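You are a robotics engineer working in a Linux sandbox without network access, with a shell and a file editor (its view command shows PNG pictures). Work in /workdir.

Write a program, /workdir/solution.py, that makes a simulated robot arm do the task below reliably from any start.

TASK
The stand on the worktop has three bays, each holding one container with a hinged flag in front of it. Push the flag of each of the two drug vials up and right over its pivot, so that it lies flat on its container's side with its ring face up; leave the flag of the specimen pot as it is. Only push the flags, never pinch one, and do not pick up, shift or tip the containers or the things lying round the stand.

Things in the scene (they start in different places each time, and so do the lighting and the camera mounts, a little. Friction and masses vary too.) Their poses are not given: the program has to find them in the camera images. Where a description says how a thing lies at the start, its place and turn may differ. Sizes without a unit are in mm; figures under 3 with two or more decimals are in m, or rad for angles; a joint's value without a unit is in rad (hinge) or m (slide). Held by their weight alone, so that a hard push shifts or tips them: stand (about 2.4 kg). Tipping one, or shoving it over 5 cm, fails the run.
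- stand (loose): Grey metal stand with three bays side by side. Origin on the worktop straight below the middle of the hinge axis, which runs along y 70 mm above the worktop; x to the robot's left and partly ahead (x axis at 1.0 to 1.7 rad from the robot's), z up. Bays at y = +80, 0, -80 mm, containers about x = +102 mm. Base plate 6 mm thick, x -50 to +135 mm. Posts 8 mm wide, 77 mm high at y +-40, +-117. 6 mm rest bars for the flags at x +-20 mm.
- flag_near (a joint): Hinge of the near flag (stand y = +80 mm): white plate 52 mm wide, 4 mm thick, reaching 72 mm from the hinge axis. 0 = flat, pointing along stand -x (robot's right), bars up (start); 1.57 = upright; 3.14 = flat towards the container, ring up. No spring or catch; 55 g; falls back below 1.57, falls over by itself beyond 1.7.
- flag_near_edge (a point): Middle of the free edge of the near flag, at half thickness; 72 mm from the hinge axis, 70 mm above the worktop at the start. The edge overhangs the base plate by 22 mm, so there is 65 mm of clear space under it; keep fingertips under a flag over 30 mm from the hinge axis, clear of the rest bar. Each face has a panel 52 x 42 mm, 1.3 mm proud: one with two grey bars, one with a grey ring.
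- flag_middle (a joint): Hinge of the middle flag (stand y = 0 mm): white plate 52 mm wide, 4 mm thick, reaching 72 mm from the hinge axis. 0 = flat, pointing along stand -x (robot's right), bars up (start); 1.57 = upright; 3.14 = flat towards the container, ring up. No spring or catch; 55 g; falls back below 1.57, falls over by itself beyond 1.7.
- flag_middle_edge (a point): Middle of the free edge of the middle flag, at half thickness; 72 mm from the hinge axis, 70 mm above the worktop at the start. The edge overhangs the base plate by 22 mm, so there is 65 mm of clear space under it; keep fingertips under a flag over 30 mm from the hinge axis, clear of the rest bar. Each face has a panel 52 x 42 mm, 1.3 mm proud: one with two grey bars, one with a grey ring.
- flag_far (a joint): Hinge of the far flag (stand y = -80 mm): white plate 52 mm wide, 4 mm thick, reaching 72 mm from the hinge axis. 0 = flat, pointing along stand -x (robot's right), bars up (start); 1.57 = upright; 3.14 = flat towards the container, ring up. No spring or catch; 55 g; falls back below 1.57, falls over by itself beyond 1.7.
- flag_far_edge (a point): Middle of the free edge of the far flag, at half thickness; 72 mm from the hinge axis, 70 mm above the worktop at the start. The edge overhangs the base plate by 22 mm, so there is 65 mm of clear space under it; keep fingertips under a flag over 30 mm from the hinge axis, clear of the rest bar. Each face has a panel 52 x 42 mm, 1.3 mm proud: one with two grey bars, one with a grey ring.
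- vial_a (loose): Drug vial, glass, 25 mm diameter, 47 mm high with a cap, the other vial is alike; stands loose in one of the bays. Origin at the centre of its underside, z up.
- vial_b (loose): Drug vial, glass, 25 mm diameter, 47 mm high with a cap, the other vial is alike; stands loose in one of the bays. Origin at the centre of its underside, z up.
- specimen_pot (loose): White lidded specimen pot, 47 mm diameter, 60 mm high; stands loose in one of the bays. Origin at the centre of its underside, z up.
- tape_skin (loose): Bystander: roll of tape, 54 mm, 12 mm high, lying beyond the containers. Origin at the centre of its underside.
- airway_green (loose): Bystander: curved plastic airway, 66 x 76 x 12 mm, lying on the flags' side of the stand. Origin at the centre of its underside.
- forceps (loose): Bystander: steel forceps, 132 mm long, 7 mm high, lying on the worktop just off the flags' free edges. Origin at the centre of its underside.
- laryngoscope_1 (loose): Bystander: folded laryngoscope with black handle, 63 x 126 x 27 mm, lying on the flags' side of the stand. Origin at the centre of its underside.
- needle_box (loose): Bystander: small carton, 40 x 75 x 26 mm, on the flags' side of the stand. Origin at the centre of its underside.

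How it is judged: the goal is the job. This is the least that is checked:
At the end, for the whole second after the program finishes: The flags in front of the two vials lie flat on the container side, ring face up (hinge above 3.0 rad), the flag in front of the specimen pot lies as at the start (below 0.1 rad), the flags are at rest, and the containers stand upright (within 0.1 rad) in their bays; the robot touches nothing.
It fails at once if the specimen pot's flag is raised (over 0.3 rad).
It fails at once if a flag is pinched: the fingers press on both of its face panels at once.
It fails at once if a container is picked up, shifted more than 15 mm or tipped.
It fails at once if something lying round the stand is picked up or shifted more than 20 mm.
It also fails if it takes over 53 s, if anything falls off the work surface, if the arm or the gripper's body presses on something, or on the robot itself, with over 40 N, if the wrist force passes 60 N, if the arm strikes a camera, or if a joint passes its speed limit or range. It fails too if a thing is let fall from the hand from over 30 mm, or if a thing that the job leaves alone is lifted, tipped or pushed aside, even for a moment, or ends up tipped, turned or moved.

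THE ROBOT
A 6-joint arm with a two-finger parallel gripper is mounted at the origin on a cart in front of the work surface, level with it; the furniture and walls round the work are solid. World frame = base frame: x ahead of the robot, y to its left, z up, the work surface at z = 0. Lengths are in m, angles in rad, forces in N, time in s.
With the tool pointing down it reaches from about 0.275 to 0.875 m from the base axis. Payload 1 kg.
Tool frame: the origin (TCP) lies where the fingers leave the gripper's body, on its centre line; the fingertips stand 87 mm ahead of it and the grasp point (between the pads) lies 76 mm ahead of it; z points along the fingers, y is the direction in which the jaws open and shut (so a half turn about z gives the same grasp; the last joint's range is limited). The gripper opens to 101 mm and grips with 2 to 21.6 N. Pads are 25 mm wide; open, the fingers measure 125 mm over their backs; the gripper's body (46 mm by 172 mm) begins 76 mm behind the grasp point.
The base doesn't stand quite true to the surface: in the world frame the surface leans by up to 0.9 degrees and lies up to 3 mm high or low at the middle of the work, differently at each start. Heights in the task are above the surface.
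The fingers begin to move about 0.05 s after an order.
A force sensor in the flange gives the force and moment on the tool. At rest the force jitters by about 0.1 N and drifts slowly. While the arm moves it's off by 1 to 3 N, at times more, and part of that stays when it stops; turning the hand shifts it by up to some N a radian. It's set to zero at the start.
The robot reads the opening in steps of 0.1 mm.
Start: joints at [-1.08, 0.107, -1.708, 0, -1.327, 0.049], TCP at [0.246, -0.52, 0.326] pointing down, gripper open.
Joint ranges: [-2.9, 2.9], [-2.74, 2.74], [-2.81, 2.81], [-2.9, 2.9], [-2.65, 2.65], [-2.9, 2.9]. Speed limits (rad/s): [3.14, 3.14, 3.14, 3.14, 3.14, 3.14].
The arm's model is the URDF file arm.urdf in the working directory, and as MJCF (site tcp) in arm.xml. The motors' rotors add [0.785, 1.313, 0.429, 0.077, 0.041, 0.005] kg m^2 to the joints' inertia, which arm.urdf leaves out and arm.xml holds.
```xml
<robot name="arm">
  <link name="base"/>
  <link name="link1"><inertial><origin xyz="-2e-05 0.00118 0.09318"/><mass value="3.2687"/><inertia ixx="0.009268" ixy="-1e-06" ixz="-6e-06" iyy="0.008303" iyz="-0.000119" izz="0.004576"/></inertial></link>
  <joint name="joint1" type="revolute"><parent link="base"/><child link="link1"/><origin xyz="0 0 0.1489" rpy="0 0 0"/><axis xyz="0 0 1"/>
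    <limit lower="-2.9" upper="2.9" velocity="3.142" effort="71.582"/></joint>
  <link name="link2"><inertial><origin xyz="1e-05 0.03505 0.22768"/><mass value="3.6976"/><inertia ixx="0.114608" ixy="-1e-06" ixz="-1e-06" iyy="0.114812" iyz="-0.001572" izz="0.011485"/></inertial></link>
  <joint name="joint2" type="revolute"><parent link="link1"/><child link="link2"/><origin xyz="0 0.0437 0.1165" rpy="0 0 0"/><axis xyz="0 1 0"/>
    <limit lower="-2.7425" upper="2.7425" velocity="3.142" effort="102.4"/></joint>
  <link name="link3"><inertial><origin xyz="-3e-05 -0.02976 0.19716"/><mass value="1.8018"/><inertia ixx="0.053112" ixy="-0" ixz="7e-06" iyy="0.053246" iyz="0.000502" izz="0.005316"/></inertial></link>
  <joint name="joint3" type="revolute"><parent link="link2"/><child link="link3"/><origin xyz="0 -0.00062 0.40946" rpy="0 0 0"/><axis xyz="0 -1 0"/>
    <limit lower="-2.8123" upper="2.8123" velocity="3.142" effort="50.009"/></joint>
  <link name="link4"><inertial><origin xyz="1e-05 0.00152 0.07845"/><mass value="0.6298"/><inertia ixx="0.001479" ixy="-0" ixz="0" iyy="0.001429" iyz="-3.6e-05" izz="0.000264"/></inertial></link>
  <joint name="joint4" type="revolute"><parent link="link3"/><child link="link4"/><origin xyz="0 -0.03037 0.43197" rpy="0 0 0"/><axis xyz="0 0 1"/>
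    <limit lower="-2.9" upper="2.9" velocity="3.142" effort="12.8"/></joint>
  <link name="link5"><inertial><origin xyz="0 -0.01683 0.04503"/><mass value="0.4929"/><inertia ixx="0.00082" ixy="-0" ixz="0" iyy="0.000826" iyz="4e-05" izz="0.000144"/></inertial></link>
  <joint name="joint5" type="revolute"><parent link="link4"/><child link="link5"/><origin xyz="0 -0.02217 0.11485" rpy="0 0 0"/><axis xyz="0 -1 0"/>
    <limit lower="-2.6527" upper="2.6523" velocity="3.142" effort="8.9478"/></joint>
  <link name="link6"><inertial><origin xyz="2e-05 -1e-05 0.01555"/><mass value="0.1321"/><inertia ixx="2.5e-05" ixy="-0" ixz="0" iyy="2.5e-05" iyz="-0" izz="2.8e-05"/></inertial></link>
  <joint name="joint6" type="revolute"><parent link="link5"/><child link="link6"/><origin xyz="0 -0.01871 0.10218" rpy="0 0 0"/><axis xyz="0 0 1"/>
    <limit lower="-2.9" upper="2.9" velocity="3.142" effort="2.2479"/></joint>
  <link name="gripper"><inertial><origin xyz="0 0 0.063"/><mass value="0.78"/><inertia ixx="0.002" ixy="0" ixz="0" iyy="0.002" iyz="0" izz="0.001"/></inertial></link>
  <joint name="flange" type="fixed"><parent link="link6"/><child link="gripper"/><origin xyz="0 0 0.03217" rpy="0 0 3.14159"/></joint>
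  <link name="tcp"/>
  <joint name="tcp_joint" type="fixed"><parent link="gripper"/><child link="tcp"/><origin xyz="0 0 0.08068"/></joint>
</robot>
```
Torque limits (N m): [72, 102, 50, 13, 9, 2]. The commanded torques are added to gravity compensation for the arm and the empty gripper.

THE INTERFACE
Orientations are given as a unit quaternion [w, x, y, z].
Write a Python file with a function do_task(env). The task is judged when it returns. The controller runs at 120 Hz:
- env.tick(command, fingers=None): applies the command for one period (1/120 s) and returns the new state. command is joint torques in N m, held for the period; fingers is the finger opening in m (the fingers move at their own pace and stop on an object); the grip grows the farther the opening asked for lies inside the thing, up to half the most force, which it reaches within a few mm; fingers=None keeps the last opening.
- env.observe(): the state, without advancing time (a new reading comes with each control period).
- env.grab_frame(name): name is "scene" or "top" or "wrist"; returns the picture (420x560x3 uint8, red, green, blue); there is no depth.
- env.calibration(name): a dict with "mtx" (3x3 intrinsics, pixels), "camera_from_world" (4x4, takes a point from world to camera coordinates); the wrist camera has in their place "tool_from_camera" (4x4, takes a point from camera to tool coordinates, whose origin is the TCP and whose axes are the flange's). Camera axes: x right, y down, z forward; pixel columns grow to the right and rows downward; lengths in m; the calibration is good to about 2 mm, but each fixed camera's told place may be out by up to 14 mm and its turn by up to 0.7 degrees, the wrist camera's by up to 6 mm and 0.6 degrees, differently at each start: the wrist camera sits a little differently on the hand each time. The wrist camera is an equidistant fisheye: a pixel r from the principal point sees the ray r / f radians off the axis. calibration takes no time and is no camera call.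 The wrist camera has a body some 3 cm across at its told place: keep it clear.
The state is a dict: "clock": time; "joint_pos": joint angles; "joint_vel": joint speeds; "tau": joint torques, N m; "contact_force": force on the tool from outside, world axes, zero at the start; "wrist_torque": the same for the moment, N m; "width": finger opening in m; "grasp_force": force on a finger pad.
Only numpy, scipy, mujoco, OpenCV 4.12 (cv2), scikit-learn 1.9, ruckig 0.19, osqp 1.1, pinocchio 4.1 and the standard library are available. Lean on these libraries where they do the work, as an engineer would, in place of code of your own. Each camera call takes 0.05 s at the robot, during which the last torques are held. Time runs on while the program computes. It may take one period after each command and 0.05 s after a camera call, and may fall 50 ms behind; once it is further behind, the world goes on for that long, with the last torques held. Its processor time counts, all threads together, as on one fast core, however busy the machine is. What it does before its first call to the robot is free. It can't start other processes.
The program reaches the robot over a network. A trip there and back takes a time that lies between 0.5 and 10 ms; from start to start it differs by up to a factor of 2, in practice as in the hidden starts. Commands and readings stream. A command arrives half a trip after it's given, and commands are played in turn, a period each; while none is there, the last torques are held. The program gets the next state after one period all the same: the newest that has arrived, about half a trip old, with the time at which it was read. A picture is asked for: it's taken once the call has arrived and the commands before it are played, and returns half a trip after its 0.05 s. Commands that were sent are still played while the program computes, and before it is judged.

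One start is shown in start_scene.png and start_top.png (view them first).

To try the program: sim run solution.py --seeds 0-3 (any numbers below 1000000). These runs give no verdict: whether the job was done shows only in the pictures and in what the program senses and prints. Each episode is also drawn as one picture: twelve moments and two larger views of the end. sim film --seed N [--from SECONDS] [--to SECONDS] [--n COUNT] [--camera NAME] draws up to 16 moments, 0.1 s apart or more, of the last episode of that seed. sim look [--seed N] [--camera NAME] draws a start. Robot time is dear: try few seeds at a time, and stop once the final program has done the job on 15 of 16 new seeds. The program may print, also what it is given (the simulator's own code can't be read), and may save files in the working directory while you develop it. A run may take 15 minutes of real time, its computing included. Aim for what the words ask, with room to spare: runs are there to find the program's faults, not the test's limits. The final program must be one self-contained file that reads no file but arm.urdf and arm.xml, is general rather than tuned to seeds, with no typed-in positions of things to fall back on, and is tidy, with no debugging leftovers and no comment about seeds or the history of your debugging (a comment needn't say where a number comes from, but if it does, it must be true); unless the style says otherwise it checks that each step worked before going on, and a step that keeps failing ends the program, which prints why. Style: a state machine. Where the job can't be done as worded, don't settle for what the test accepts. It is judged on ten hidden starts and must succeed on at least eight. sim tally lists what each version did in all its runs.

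View /workdir/start_scene.png

View /workdir/start_top.png

```bash
cd /workdir; ls -la; cat arm.xml; sim --help; nproc
```

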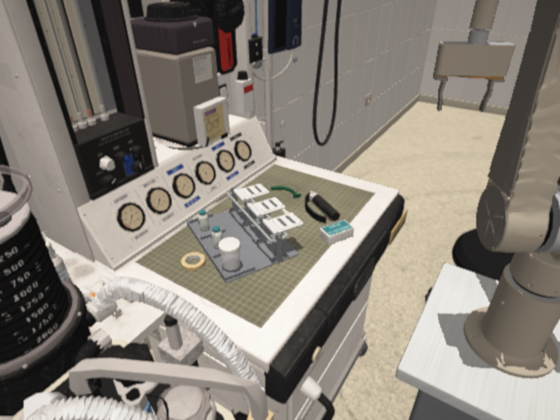

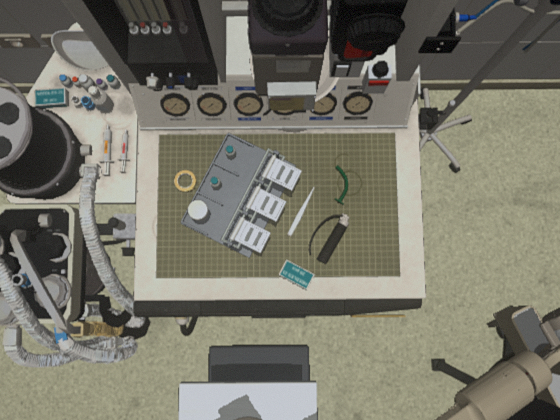

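```text
total 728
drwxr-xr-x  3 agent agent   4096 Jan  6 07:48 .
drwxr-xr-x 23 root  root    4096 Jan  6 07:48 ..
-rw-r--r--  1 agent agent   3043 Jan  1  1970 arm.urdf
-rw-r--r--  1 agent agent   2086 Jan  1  1970 arm.xml
drwxr-xr-x  2 agent agent   4096 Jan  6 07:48 pics
-rw-r--r--  1 agent agent 320343 Jan  1  1970 start_scene.png
-rw-r--r--  1 agent agent 399545 Jan  1  1970 start_top.png
<mujoco model="arm">
  <compiler angle="radian" eulerseq="XYZ"/>
  <worldbody>
    <body name="link1" pos="0 0 0.1489" euler="0 0 0">
      <joint name="joint1" axis="0 0 1" range="-2.9 2.9" armature="0.785"/>
      <inertial pos="-2e-05 0.00118 0.09318" mass="3.2687" fullinertia="0.009268 0.008303 0.004576 -1e-06 -6e-06 -0.000119"/>
      <body name="link2" pos="0 0.0437 0.1165" euler="0 0 0">
        <joint name="joint2" axis="0 1 0" range="-2.7425 2.7425" armature="1.31"/>
        <inertial pos="1e-05 0.03505 0.22768" mass="3.6976" fullinertia="0.114608 0.114812 0.011485 -1e-06 -1e-06 -0.001572"/>
        <body name="link3" pos="0 -0.00062 0.40946" euler="0 0 0">
          <joint name="joint3" axis="0 -1 0" range="-2.8123 2.8123" armature="0.429"/>
          <inertial pos="-3e-05 -0.02976 0.19716" mass="1.8018" fullinertia="0.053112 0.053246 0.005316 -0 7e-06 0.000502"/>
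          <body name="link4" pos="0 -0.03037 0.43197" euler="0 0 0">
            <joint name="joint4" axis="0 0 1" range="-2.9 2.9" armature="0.0767"/>
            <inertial pos="1e-05 0.00152 0.07845" mass="0.6298" fullinertia="0.001479 0.001429 0.000264 -0 0 -3.6e-05"/>
            <body name="link5" pos="0 -0.02217 0.11485" euler="0 0 0">
              <joint name="joint5" axis="0 -1 0" range="-2.6527 2.6523" armature="0.0409"/>
              <inertial pos="0 -0.01683 0.04503" mass="0.4929" fullinertia="0.00082 0.000826 0.000144 -0 0 4e-05"/>
              <body name="link6" pos="0 -0.01871 0.10218" euler="0 0 0">
                <joint name="joint6" axis="0 0 1" range="-2.9 2.9" armature="0.00457"/>
                <inertial pos="2e-05 -1e-05 0.01555" mass="0.1321" fullinertia="2.5e-05 2.5e-05 2.8e-05 -0 0 -0"/>
                <body name="gripper" pos="0 0 0.03217" euler="0 0 3.14159">
                  <inertial pos="0 0 0.063" mass="0.78" diaginertia="0.002 0.002 0.001"/>
                  <site name="tcp" pos="0 0 0.08068"/>
                </body>
              </body>
            </body>
          </body>
        </body>
      </body>
    </body>
  </worldbody>
</mujoco>usage: sim [-h] {run,look,film,tally} ...

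positional arguments:
  {run,look,film,tally}

options:
  -h, --help            show this help message and exit
4
```

```bash
cd /workdir; sim run --help; sim look --help; sim film --help; for s in 0 1 2 3 4 5; do sim look --seed $s --camera top; done; sim look --seed 0 --camera wrist; ls pics; python -c "import mujoco;print(mujoco.__version__)"
```

```text
usage: sim run [-h] [--seeds SEEDS] [--film] program

positional arguments:
  program

options:
  -h, --help     show this help message and exit
  --seeds SEEDS
  --film
usage: sim look [-h] [--seed SEED] [--camera CAMERA]

options:
  -h, --help       show this help message and exit
  --seed SEED
  --camera CAMERA
usage: sim film [-h] [--seed SEED] [--from START] [--to STOP] [--n N]
                [--camera CAMERA]

options:
  -h, --help       show this help message and exit
  --seed SEED
  --from START
  --to STOP
  --n N
  --camera CAMERA
picture: /workdir/pics/look_1.png
picture: /workdir/pics/look_2.png
picture: /workdir/pics/look_3.png
picture: /workdir/pics/look_4.png
picture: /workdir/pics/look_5.png
picture: /workdir/pics/look_6.png
picture: /workdir/pics/look_7.png
look_1.png
look_2.png
look_3.png
look_4.png
look_5.png
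look_6.png
look_7.png
3.10.0
```

```bash
cd /workdir; python -c "
import cv2,numpy as np
im=[cv2.imread(f'pics/look_{i}.png') for i in range(1,8)]
print([i.shape for i in im])
cv2.imwrite('m.png',np.vstack([np.hstack(im[:3]),np.hstack(im[3:6])]))"
```

View /workdir/m.png

View /workdir/pics/look_7.png

```text
[(420, 560, 3), (420, 560, 3), (420, 560, 3), (420, 560, 3), (420, 560, 3), (420, 560, 3), (420, 560, 3)]
```

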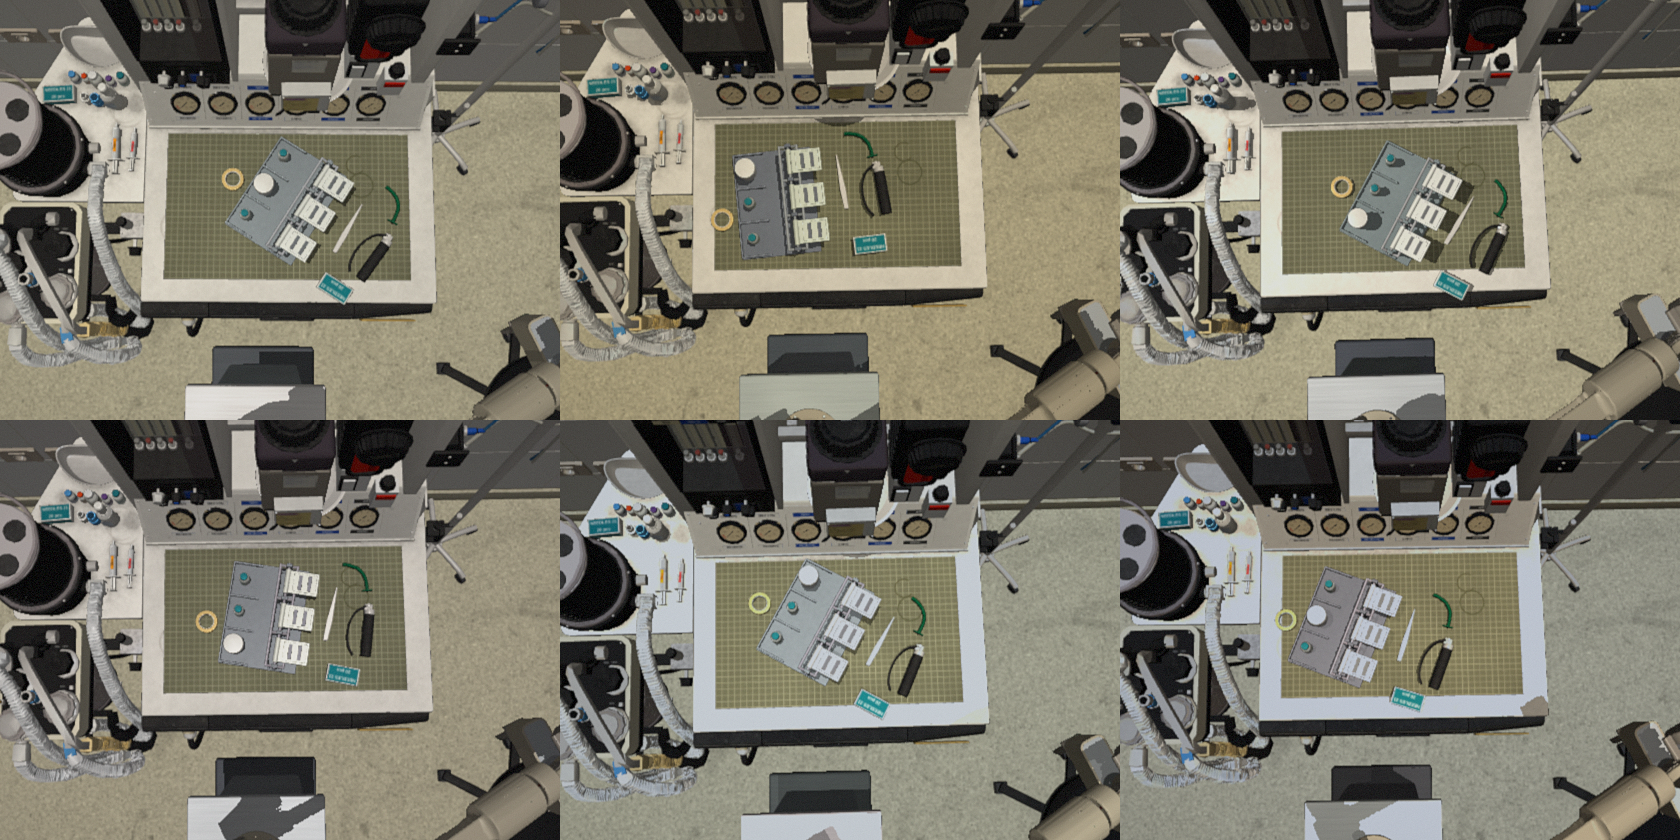

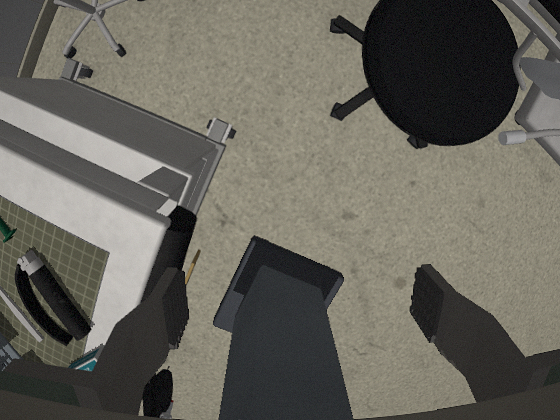

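```bash
cd /workdir; mkdir -p data; cat > probe.py <<'E'
import numpy as np, pickle, time, os
def do_task(env):
    s=env.observe(); print(s)
    d={n:(env.calibration(n),env.grab_frame(n)) for n in ('top','scene','wrist')}
    np.set_printoptions(precision=4,suppress=True)
    for n in d: print(n,d[n][0])
    k=len([f for f in os.listdir('data') if f.startswith('p')])
    pickle.dump(d,open(f'data/p{int(abs(d["top"][0]["camera_from_world"][0,3])*1e6)}.pk','wb'))
E
sim run probe.py --seeds 0-1; ls data pics
```

```text
seed 0: ran (1.45 s)
  peaks (forces smoothed over 0.04 s; joint_speed as a share of its limit): {'wrist_N': 1.88, 'joint_speed': 0.04}
  printed:
    {'clock': 0.0, 'joint_pos': array([-1.0799633 ,  0.11579586, -1.72136411,  0.00258551, -1.32680558,
            0.04896706]), 'joint_vel': array([ 3.62325945e-04, -2.09557189e-04, -7.31317343e-04, -3.03211712e-04,
           -6.05495013e-04, -2.45717694e-05]), 'tau': array([-4.86074057e-02, -1.62140496e+01,  1.36872366e+01, -6.66254068e-01,
           -2.44684557e-02,  1.40744032e-02]), 'contact_force': array([0., 0., 0.]), 'wrist_torque': array([-5.65933526e-05, -7.96286552e-04,  4.81682016e-04]), 'grasp_force': 0.0, 'width': 0.10074899999999999}
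    top {'mtx': array([[585.4466,   0.    , 277.7102],
           [  0.    , 585.4466, 211.952 ],
           [  0.    ,   0.    ,   1.    ]]), 'camera_from_world': array([[-0.003 , -1.    , -0.0069, -0.0472],
           [-0.9913,  0.0039, -0.1315,  0.5517],
           [ 0.1315,  0.0065, -0.9913,  1.3195],
           [ 0.    ,  0.    ,  0.    ,  1.    ]])}
    scene {'mtx': array([[391.0988,   0.    , 277.4897],
           [  0.    , 391.0988, 210.916 ],
           [  0.    ,   0.    ,   1.    ]]), 'camera_from_world': array([[-0.8678, -0.4963, -0.0249,  0.3989],
           [-0.2517,  0.4821, -0.8392,  0.2263],
           [ 0.4285, -0.722 , -0.5433,  0.702 ],
           [ 0.    ,  0.    ,  0.    ,  1.    ]])}
    wrist {'mtx': array([[376.5589,   0.    , 275.0034],
           [  0.    , 376.5589, 215.7212],
           [  0.    ,   0.    ,   1.    ]]), 'tool_from_camera': array([[-0.0004, -0.9616, -0.2744,  0.0729],
           [ 1.    , -0.0005,  0.0005, -0.0098],
           [-0.0006, -0.2744,  0.9616, -0.0605],
           [ 0.    ,  0.    ,  0.    ,  1.    ]])}
seed 1: ran (1.45 s)
  peaks (forces smoothed over 0.04 s; joint_speed as a share of its limit): {'wrist_N': 1.9, 'joint_speed': 0.04}
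  printed:
    {'clock': 0.0, 'joint_pos': array([-1.08011843,  0.11583351, -1.72137286,  0.00241879, -1.32677425,
            0.04900762]), 'joint_vel': array([-1.36493316e-04,  1.42080770e-04, -6.24735126e-04, -3.43401340e-05,
            7.84667618e-04,  6.04047415e-04]), 'tau': array([ 2.12059342e-01, -1.63019652e+01,  1.36910397e+01, -6.17590505e-01,
            1.02191940e-02,  3.26945677e-02]), 'contact_force': array([0., 0., 0.]), 'wrist_torque': array([0.00922941, 0.00615259, 0.00347774]), 'grasp_force': 0.0, 'width': 0.10074899999999999}
    top {'mtx': array([[585.4466,   0.    , 277.7102],
           [  0.    , 585.4466, 211.952 ],
           [  0.    ,   0.    ,   1.    ]]), 'camera_from_world': array([[-0.0189, -0.9998,  0.0004, -0.0463],
           [-0.9952,  0.0188, -0.0957,  0.5099],
           [ 0.0957, -0.0022, -0.9954,  1.3257],
           [ 0.    ,  0.    ,  0.    ,  1.    ]])}
    scene {'mtx': array([[391.0988,   0.    , 277.4897],
           [  0.    , 391.0988, 210.916 ],
           [  0.    ,   0.    ,   1.    ]]), 'camera_from_world': array([[-0.8403, -0.5421,  0.0039,  0.4431],
           [-0.2975,  0.455 , -0.8393,  0.2358],
           [ 0.4532, -0.7064, -0.5436,  0.6919],
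           [ 0.    ,  0.    ,  0.    ,  1.    ]])}
    wrist {'mtx': array([[376.5589,   0.    , 275.0034],
           [  0.    , 376.5589, 215.7212],
           [  0.    ,   0.    ,   1.    ]]), 'tool_from_camera': array([[-0.0004, -0.9616, -0.2744,  0.0729],
           [ 1.    , -0.0005,  0.0005, -0.0098],
           [-0.0006, -0.2744,  0.9616, -0.0605],
           [ 0.    ,  0.    ,  0.    ,  1.    ]])}
2 run
data:
p46302.pk
p47228.pk

pics:
look_1.png
look_2.png
look_3.png
look_4.png
look_5.png
look_6.png
look_7.png
```

```bash
cd /workdir; cat > geo.py <<'E'
import pickle,cv2,numpy as np
d=pickle.load(open('data/p47228.pk','rb'))
for n in ('top','scene'):
    cv2.imwrite(n+'_big.png',cv2.resize(d[n][1][...,::-1],None,fx=3,fy=3,interpolation=cv2.INTER_CUBIC))
    T=np.linalg.inv(d[n][0]['camera_from_world']);print(T[:3,3])
E
python geo.py
```

View /workdir/top_big.png

View /workdir/scene_big.png

```text
[ 0.37320665 -0.05795555  1.38025123]
[0.1022936  0.5956656  0.58123632]
```

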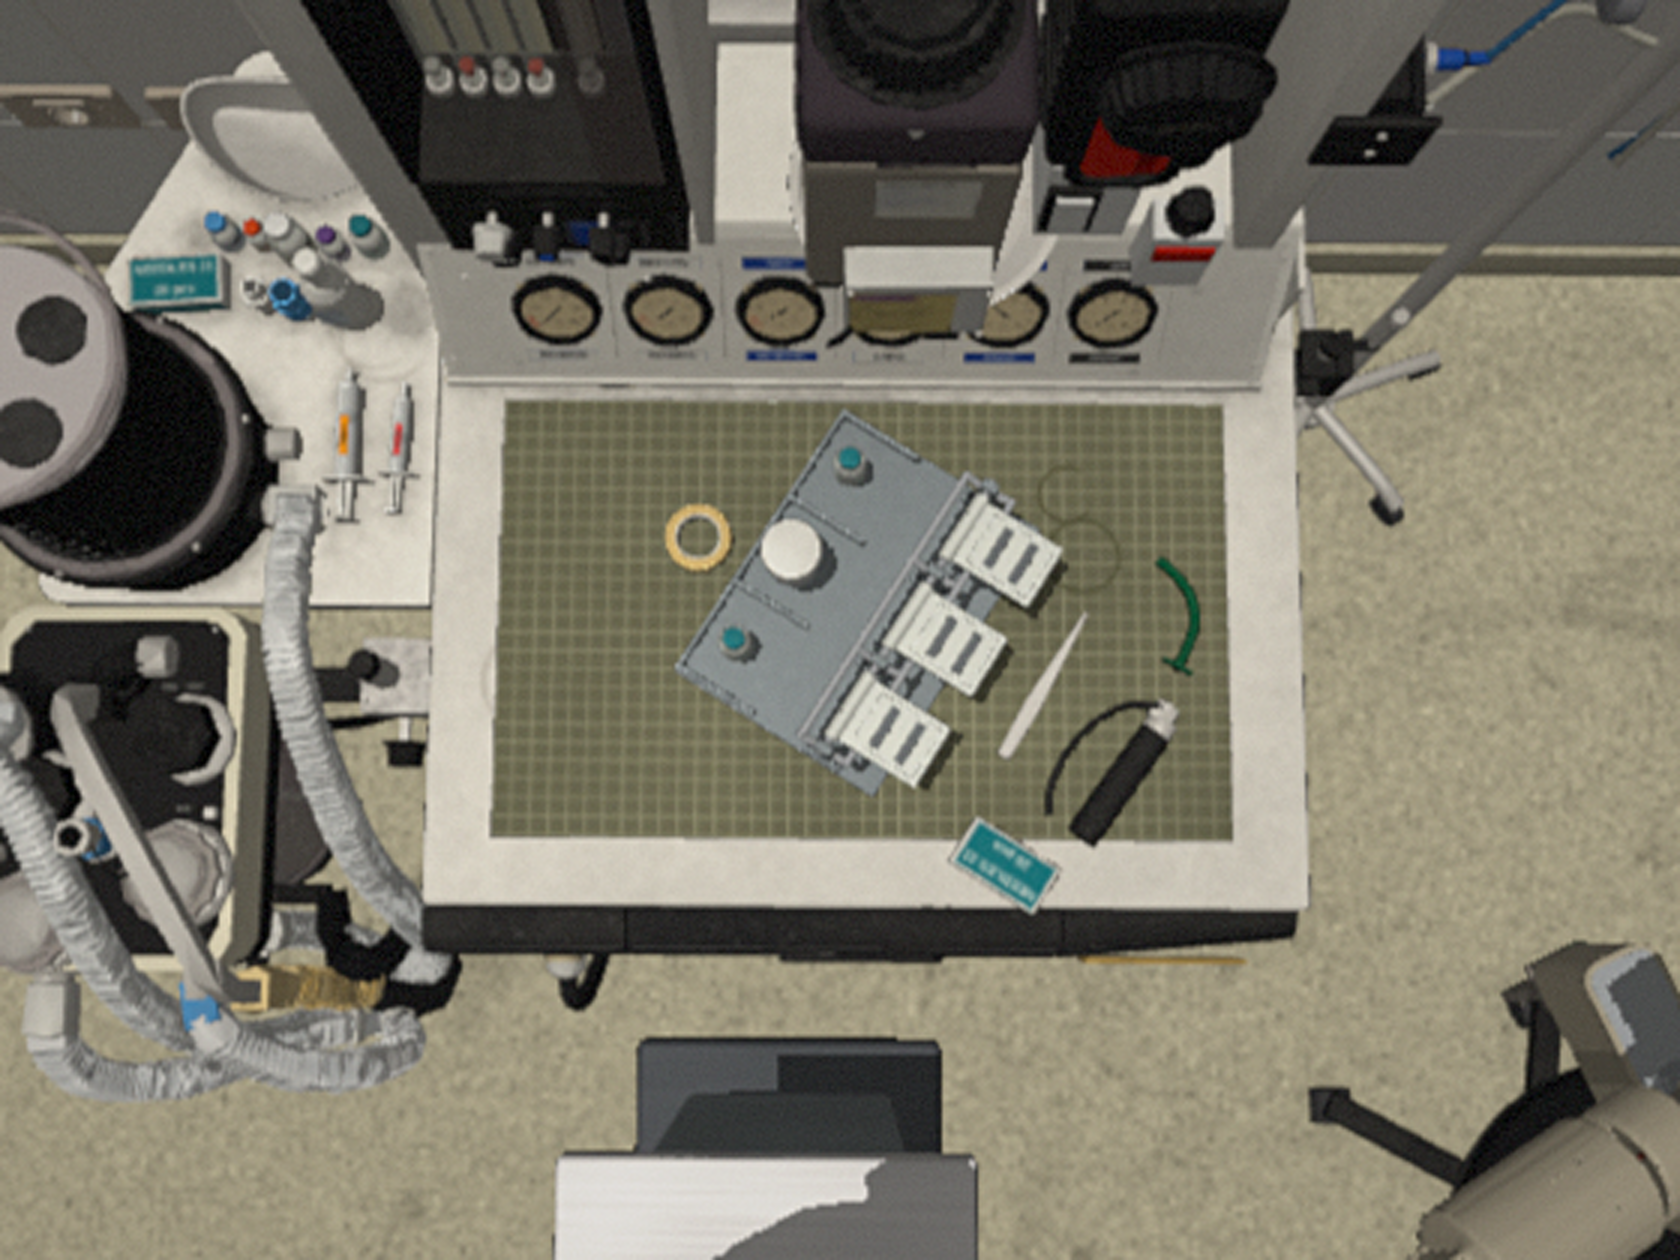

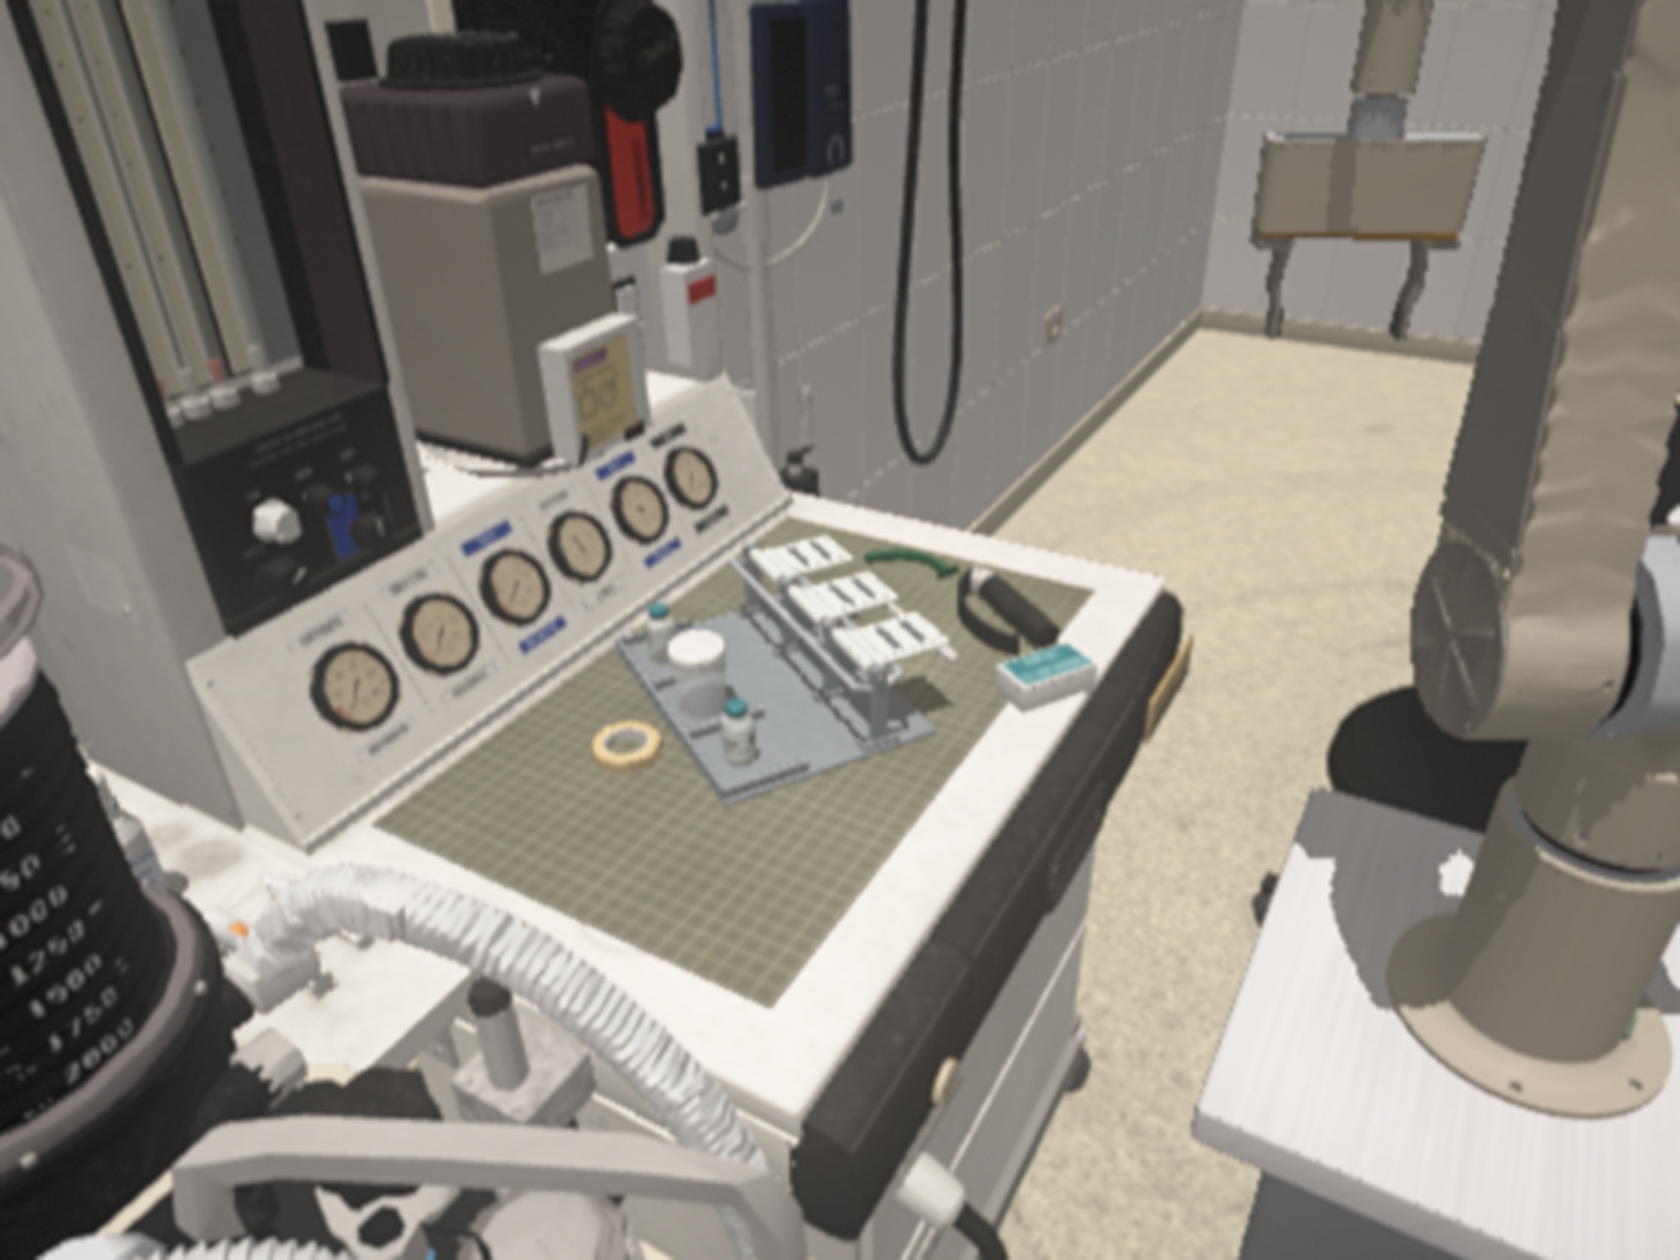

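```bash
cd /workdir; cat > geo.py <<'E'
import pickle,cv2,numpy as np
np.set_printoptions(precision=3,suppress=True)
d=pickle.load(open('data/p47228.pk','rb'))
P={n:d[n][0]['mtx']@d[n][0]['camera_from_world'][:3] for n in ('top','scene')}
def tri(a,b):
    X=cv2.triangulatePoints(P['top'],P['scene'],(np.array(a,float)-1)/3,(np.array(b,float)-1)/3);X=X[:,0]/X[3,0]
    return X[:3],[(P[n]@X)[:2]/(P[n]@X)[2]*3+1 for n in P]
for n,a,b in [('mon L',(848,290),(560,358)),('mon R',(990,290),(635,315)),('mon bl',(848,335),(575,465)),('panel bl',(445,382),(305,845)),('panel br',(1258,387),(790,500)),('panel tl',(420,248),(190,665)),('mat nl',(490,835),(773,1005)),('mat fl',(505,400),(375,825)),('mat nr',(1232,840),(1095,592)),('vial',(850,458),(658,610)),('vial',(734,638),(736,706)),('pot',(791,548),(697,648)),('knob',(492,240),(275,522)),('vap',(805,165),(490,205)),('vapR',(1020,165),(595,170)),('farflag',(1062,553),(835,537)),('nearflag',(915,787),(948,638))]:
    print(n,*tri(a,b))
E
python geo.py
```

```text
mon L [ 0.746 -0.063  0.269] [array([852.078, 295.186]), array([547.948, 356.584])]
mon R [ 0.743 -0.155  0.277] [array([993.919, 295.444]), array([623.494, 313.752])]
mon bl [ 0.745 -0.063  0.177] [array([850.905, 338.816]), array([566.   , 464.006])]
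panel bl [0.758 0.258 0.014] [array([449.915, 387.023]), array([288.128, 842.613])]
panel br [ 0.755 -0.395 -0.004] [array([1261.139,  392.49 ]), array([779.76 , 499.133])]
panel tl [0.824 0.25  0.142] [array([423.519, 251.088]), array([179.596, 663.396])]
mat nl [0.395 0.216 0.009] [array([493.97 , 842.416]), array([ 748.742, 1002.85 ])]
mat fl [0.745 0.212 0.002] [array([510.373, 405.916]), array([356.201, 822.454])]
mat nr [ 0.39  -0.362 -0.006] [array([1234.318,  846.887]), array([1081.876,  591.351])]
vial [ 0.684 -0.065  0.053] [array([853.952, 463.897]), array([643.874, 608.54 ])]
vial [0.543 0.024 0.057] [array([737.702, 644.246]), array([719.641, 704.462])]
pot [ 0.611 -0.02   0.063] [array([795.208, 554.672]), array([680.319, 646.324])]
knob [0.798 0.179 0.225] [array([497.564, 245.234]), array([258.797, 519.531])]
vap [ 0.78  -0.04   0.388] [array([813.958, 175.221]), array([466.127, 201.612])]
vapR [ 0.78  -0.166  0.388] [array([1026.418,  173.285]), array([578.146, 167.94 ])]
farflag [ 0.604 -0.226  0.067] [array([1066.537,  561.59 ]), array([817.136, 535.425])]
nearflag [ 0.429 -0.111  0.074] [array([917.625, 793.043]), array([934.101, 637.061])]
```

```bash
cd /workdir; cat > probe.py <<'E'
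import numpy as np, pickle, mujoco, cv2
from ruckig import Ruckig, InputParameter, Trajectory
from scipy.spatial.transform import Rotation as Rot
DT=1/120
m=mujoco.MjModel.from_xml_path('arm.xml'); m.opt.gravity[:]=0; m.opt.disableflags|=mujoco.mjtDisableBit.mjDSBL_CONSTRAINT
d=mujoco.MjData(m)
def fk(q):
    d.qpos[:]=q; mujoco.mj_kinematics(m,d); T=np.eye(4);T[:3,:3]=d.site_xmat[0].reshape(3,3);T[:3,3]=d.site_xpos[0];return T
def ik(T,q):
    q=q.copy();J=np.zeros((6,6))
    for i in range(100):
        C=fk(q);e=np.r_[T[:3,3]-C[:3,3],Rot.from_matrix(T[:3,:3]@C[:3,:3].T).as_rotvec()]
        if abs(e).max()<1e-6:break
        mujoco.mj_comPos(m,d);mujoco.mj_jacSite(m,d,J[:3],J[3:],0)
        s=np.linalg.solve(J.T@J+1e-4*np.eye(6),J.T@e);q+=s*min(1,.3/abs(s).max())
    return q
def pose(tip,h,t):
    z=np.array([np.sin(t)*np.cos(h),np.sin(t)*np.sin(h),-np.cos(t)]);x=np.array([np.cos(t)*np.cos(h),np.cos(t)*np.sin(h),np.sin(t)])
    T=np.eye(4);T[:3,:3]=np.c_[x,np.cross(z,x),z];T[:3,3]=tip-.087*z;return T
def do_task(env):
    S={'s':env.observe(),'I':np.zeros(6)};S['q']=S['s']['joint_pos'].copy();log=[];views=[]
    w=np.array([12,12,12,16,16,25.])
    def step(q,v,a):
        s=S['s'];e=q-s['joint_pos'];S['I']+=e*DT
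        d.qpos[:]=q;d.qvel[:]=v;d.qacc[:]=a+w*w*e+1.6*w*(v-s['joint_vel'])+w**3*.2*S['I'];mujoco.mj_inverse(m,d)
        u=d.qfrc_inverse.copy();S['s']=env.tick(u,0.);S['q']=q
        log.append(np.r_[s['clock'],q,v,s['joint_pos'],s['joint_vel'],u,s['contact_force'],s['tau'],a])
    def move(q):
        i=InputParameter(6);i.current_position=S['q'];i.target_position=q;i.max_velocity=[1.]*6;i.max_acceleration=[2.]*6;i.max_jerk=[8.]*6
        tr=Trajectory(6);Ruckig(6).calculate(i,tr)
        for t in np.arange(0,tr.duration+.8,DT):step(*map(np.array,tr.at_time(min(t,tr.duration))))
    def snap():
        for n in('wrist','scene','top'):
            q=S['s']['joint_pos'];views.append((n,env.calibration(n),fk(q),env.grab_frame(n)))
            for k in range(20):step(S['q'],np.zeros(6),np.zeros(6))
    snap()
    for tip,h,t in [((.47,-.12,.24),0,0),((.53,-.16,.24),1.2,0),((.5,-.2,.17),1.2,.9)]:
        q=ik(pose(np.array(tip),h,t),S['q']);print(q);move(q);snap();print(S['s']['width'],S['s']['grasp_force'])
    pickle.dump((np.array(log),views),open('data/run.pk','wb'))
if __name__=='__main__':
    q=np.array([-1.08, 0.107, -1.708, 0, -1.327, 0.049]);print(fk(q),fk([-1.0799633 ,  0.11579586, -1.72136411,  0.00258551, -1.32680558,0.04896706]))
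    for tip,h,t in [((.47,-.12,.24),0,0),((.53,-.16,.24),1.2,0),((.5,-.2,.17),1.2,.9),((.4,-.15,.05),1.0,.9),((.65,-.15,.05),1.15,.9)]:
        q=ik(pose(np.array(tip),h,t),q);print(q)
E
python probe.py
```

```text
[[ 4.27566366e-01 -9.03983941e-01 -1.91993912e-04  2.45809444e-01]
 [-9.03983870e-01 -4.27566409e-01  3.59262337e-04 -5.19730142e-01]
 [-4.06857530e-04  1.99509076e-05 -9.99999917e-01  3.25276136e-01]
 [ 0.00000000e+00  0.00000000e+00  0.00000000e+00  1.00000000e+00]] [[ 0.42694568 -0.90423889 -0.0083317   0.24431006]
 [-0.90399813 -0.42702468  0.02091178 -0.51573516]
 [-0.02246708 -0.00139635 -0.99974661  0.31310369]
 [ 0.          0.          0.          1.        ]]
[-1.91873030e-01 -1.14669261e-01 -1.92576834e+00  1.57682247e-08
 -1.33049343e+00 -1.91870416e-01]
[-2.42282033e-01  5.45223410e-02 -1.76049537e+00 -2.28919211e-09
 -1.32657494e+00 -1.44227938e+00]
[-0.76659292  0.32163633 -1.76643686  0.80885523 -1.52588037 -2.20964201]
[-0.87970647  0.2400827  -2.16153631  0.89769021 -1.26770176 -2.40329107]
[-0.56712969  0.64463271 -1.57070721  0.94038031 -1.28472945 -2.17257146]
```

```bash
cd /workdir; sim run probe.py --seeds 0; cat > an.py <<'E'
import pickle,cv2,numpy as np
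L,V=pickle.load(open('data/run.pk','rb'))
import matplotlib; matplotlib.use('Agg'); import matplotlib.pyplot as P
f,a=P.subplots(4,1,figsize=(15,12))
a[0].plot(L[:,0],L[:,1:7]-L[:,13:19]);a[0].legend('123456');a[1].plot(L[:,0],L[:,19:25]);a[2].plot(L[:,0],L[:,25:31]);a[3].plot(L[:,0],L[:,31:34]);P.savefig('m.png')
E
python an.py; python -c "
import pickle,cv2,numpy as np
L,V=pickle.load(open('data/run.pk','rb'))
cv2.imwrite('v.png',np.vstack([np.hstack([v[3] for v in V[i:i+3]]) for i in (3,6,9)])[...,::-1])"
```

View /workdir/v.png

```text
seed 0: ran (11.53 s)
  peaks (forces smoothed over 0.04 s; joint_speed as a share of its limit): {'wrist_N': 1.76, 'joint_speed': 0.33}
  printed:
    [-1.91873278e-01 -1.14669110e-01 -1.92576809e+00  6.47252026e-08
     -1.33049354e+00 -1.91870700e-01]
    0.000516 0.0
    [-2.42282033e-01  5.45223410e-02 -1.76049537e+00 -2.28920059e-09
     -1.32657494e+00 -1.44227938e+00]
    0.000516 0.0
    [-0.76659292  0.32163633 -1.76643686  0.80885523 -1.52588037 -2.20964201]
    0.000516 0.0
seed 0 drawn, picture: /workdir/pics/film_3_0.png
1 run
Traceback (most recent call last):
  File "/workdir/an.py", line 3, in <module>
    import matplotlib; matplotlib.use('Agg'); import matplotlib.pyplot as P
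    ^^^^^^^^^^^^^^^^^
ModuleNotFoundError: No module named 'matplotlib'
```

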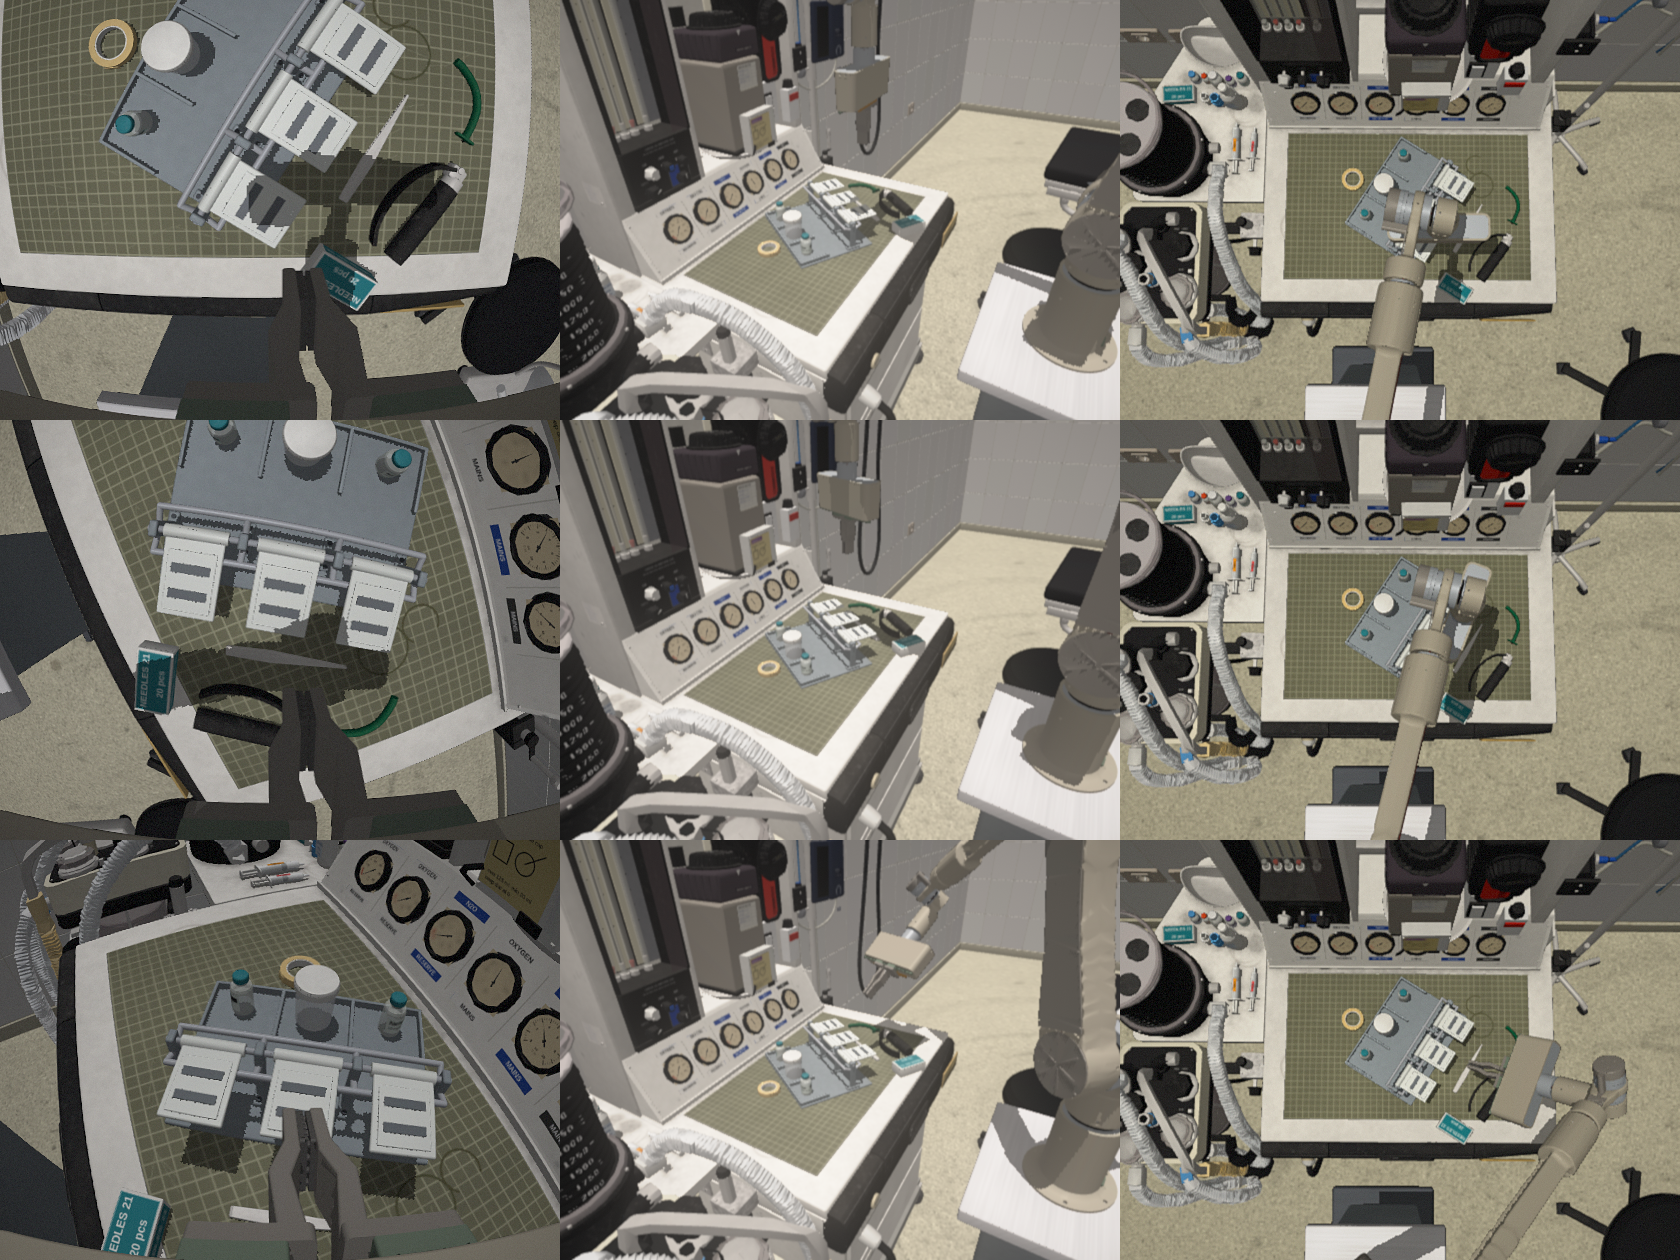

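```bash
cd /workdir; cat > pl.py <<'E'
import cv2,numpy as np
def plot(t,ys,fn='m.png'):
    out=[]
    for name,y in ys:
        im=np.full((260,1500,3),255,np.uint8);lo,hi=y.min(),y.max()
        cv2.line(im,(0,int(250-240*(0-lo)/(hi-lo))),(1500,int(250-240*(0-lo)/(hi-lo))),(200,200,200))
        for k in range(y.shape[1]):
            cv2.polylines(im,[np.c_[t/t[-1]*1499,250-240*(y[:,k]-lo)/(hi-lo)].astype(np.int32)],False,[(0,0,255),(0,160,0),(255,0,0),(0,180,220),(200,0,200),(0,0,0)][k],1,cv2.LINE_AA)
        cv2.putText(im,f'{name} {lo:.4f}..{hi:.4f} T={t[-1]:.1f}',(5,15),0,.5,(0,0,0));out.append(im)
    cv2.imwrite(fn,np.vstack(out))
E
cat > an.py <<'E'
import pickle,cv2,numpy as np
from pl import plot
L,V=pickle.load(open('data/run.pk','rb'))
plot(L[:,0],[('e',L[:,1:7]-L[:,13:19]),('v',L[:,19:25]),('u',L[:,25:31]),('F',L[:,31:34])])
o=[]
for i in (3,6,9):
    n,c,T,im=V[i];C=np.linalg.inv(T@c['tool_from_camera']);K=c['mtx']
    yaw=1.0;org=np.array([.55,-.108])
    sx,sy=np.meshgrid(np.arange(-100,40,.25)/1e3,np.arange(130,-130,-.25)/1e3)
    P=np.stack([org[0]+sx*np.cos(yaw)-sy*np.sin(yaw),org[1]+sx*np.sin(yaw)+sy*np.cos(yaw),sx*0+.0733],-1)@C[:3,:3].T+C[:3,3]
    r=np.hypot(P[...,0],P[...,1]);k=np.arctan2(r,P[...,2])/r
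    o.append(cv2.remap(im,(K[0,0]*k*P[...,0]+K[0,2]).astype('f'),(K[0,0]*k*P[...,1]+K[1,2]).astype('f'),cv2.INTER_CUBIC))
cv2.imwrite('v.png',np.hstack(o)[...,::-1])
E
python an.py
```

View /workdir/m.png

View /workdir/v.png

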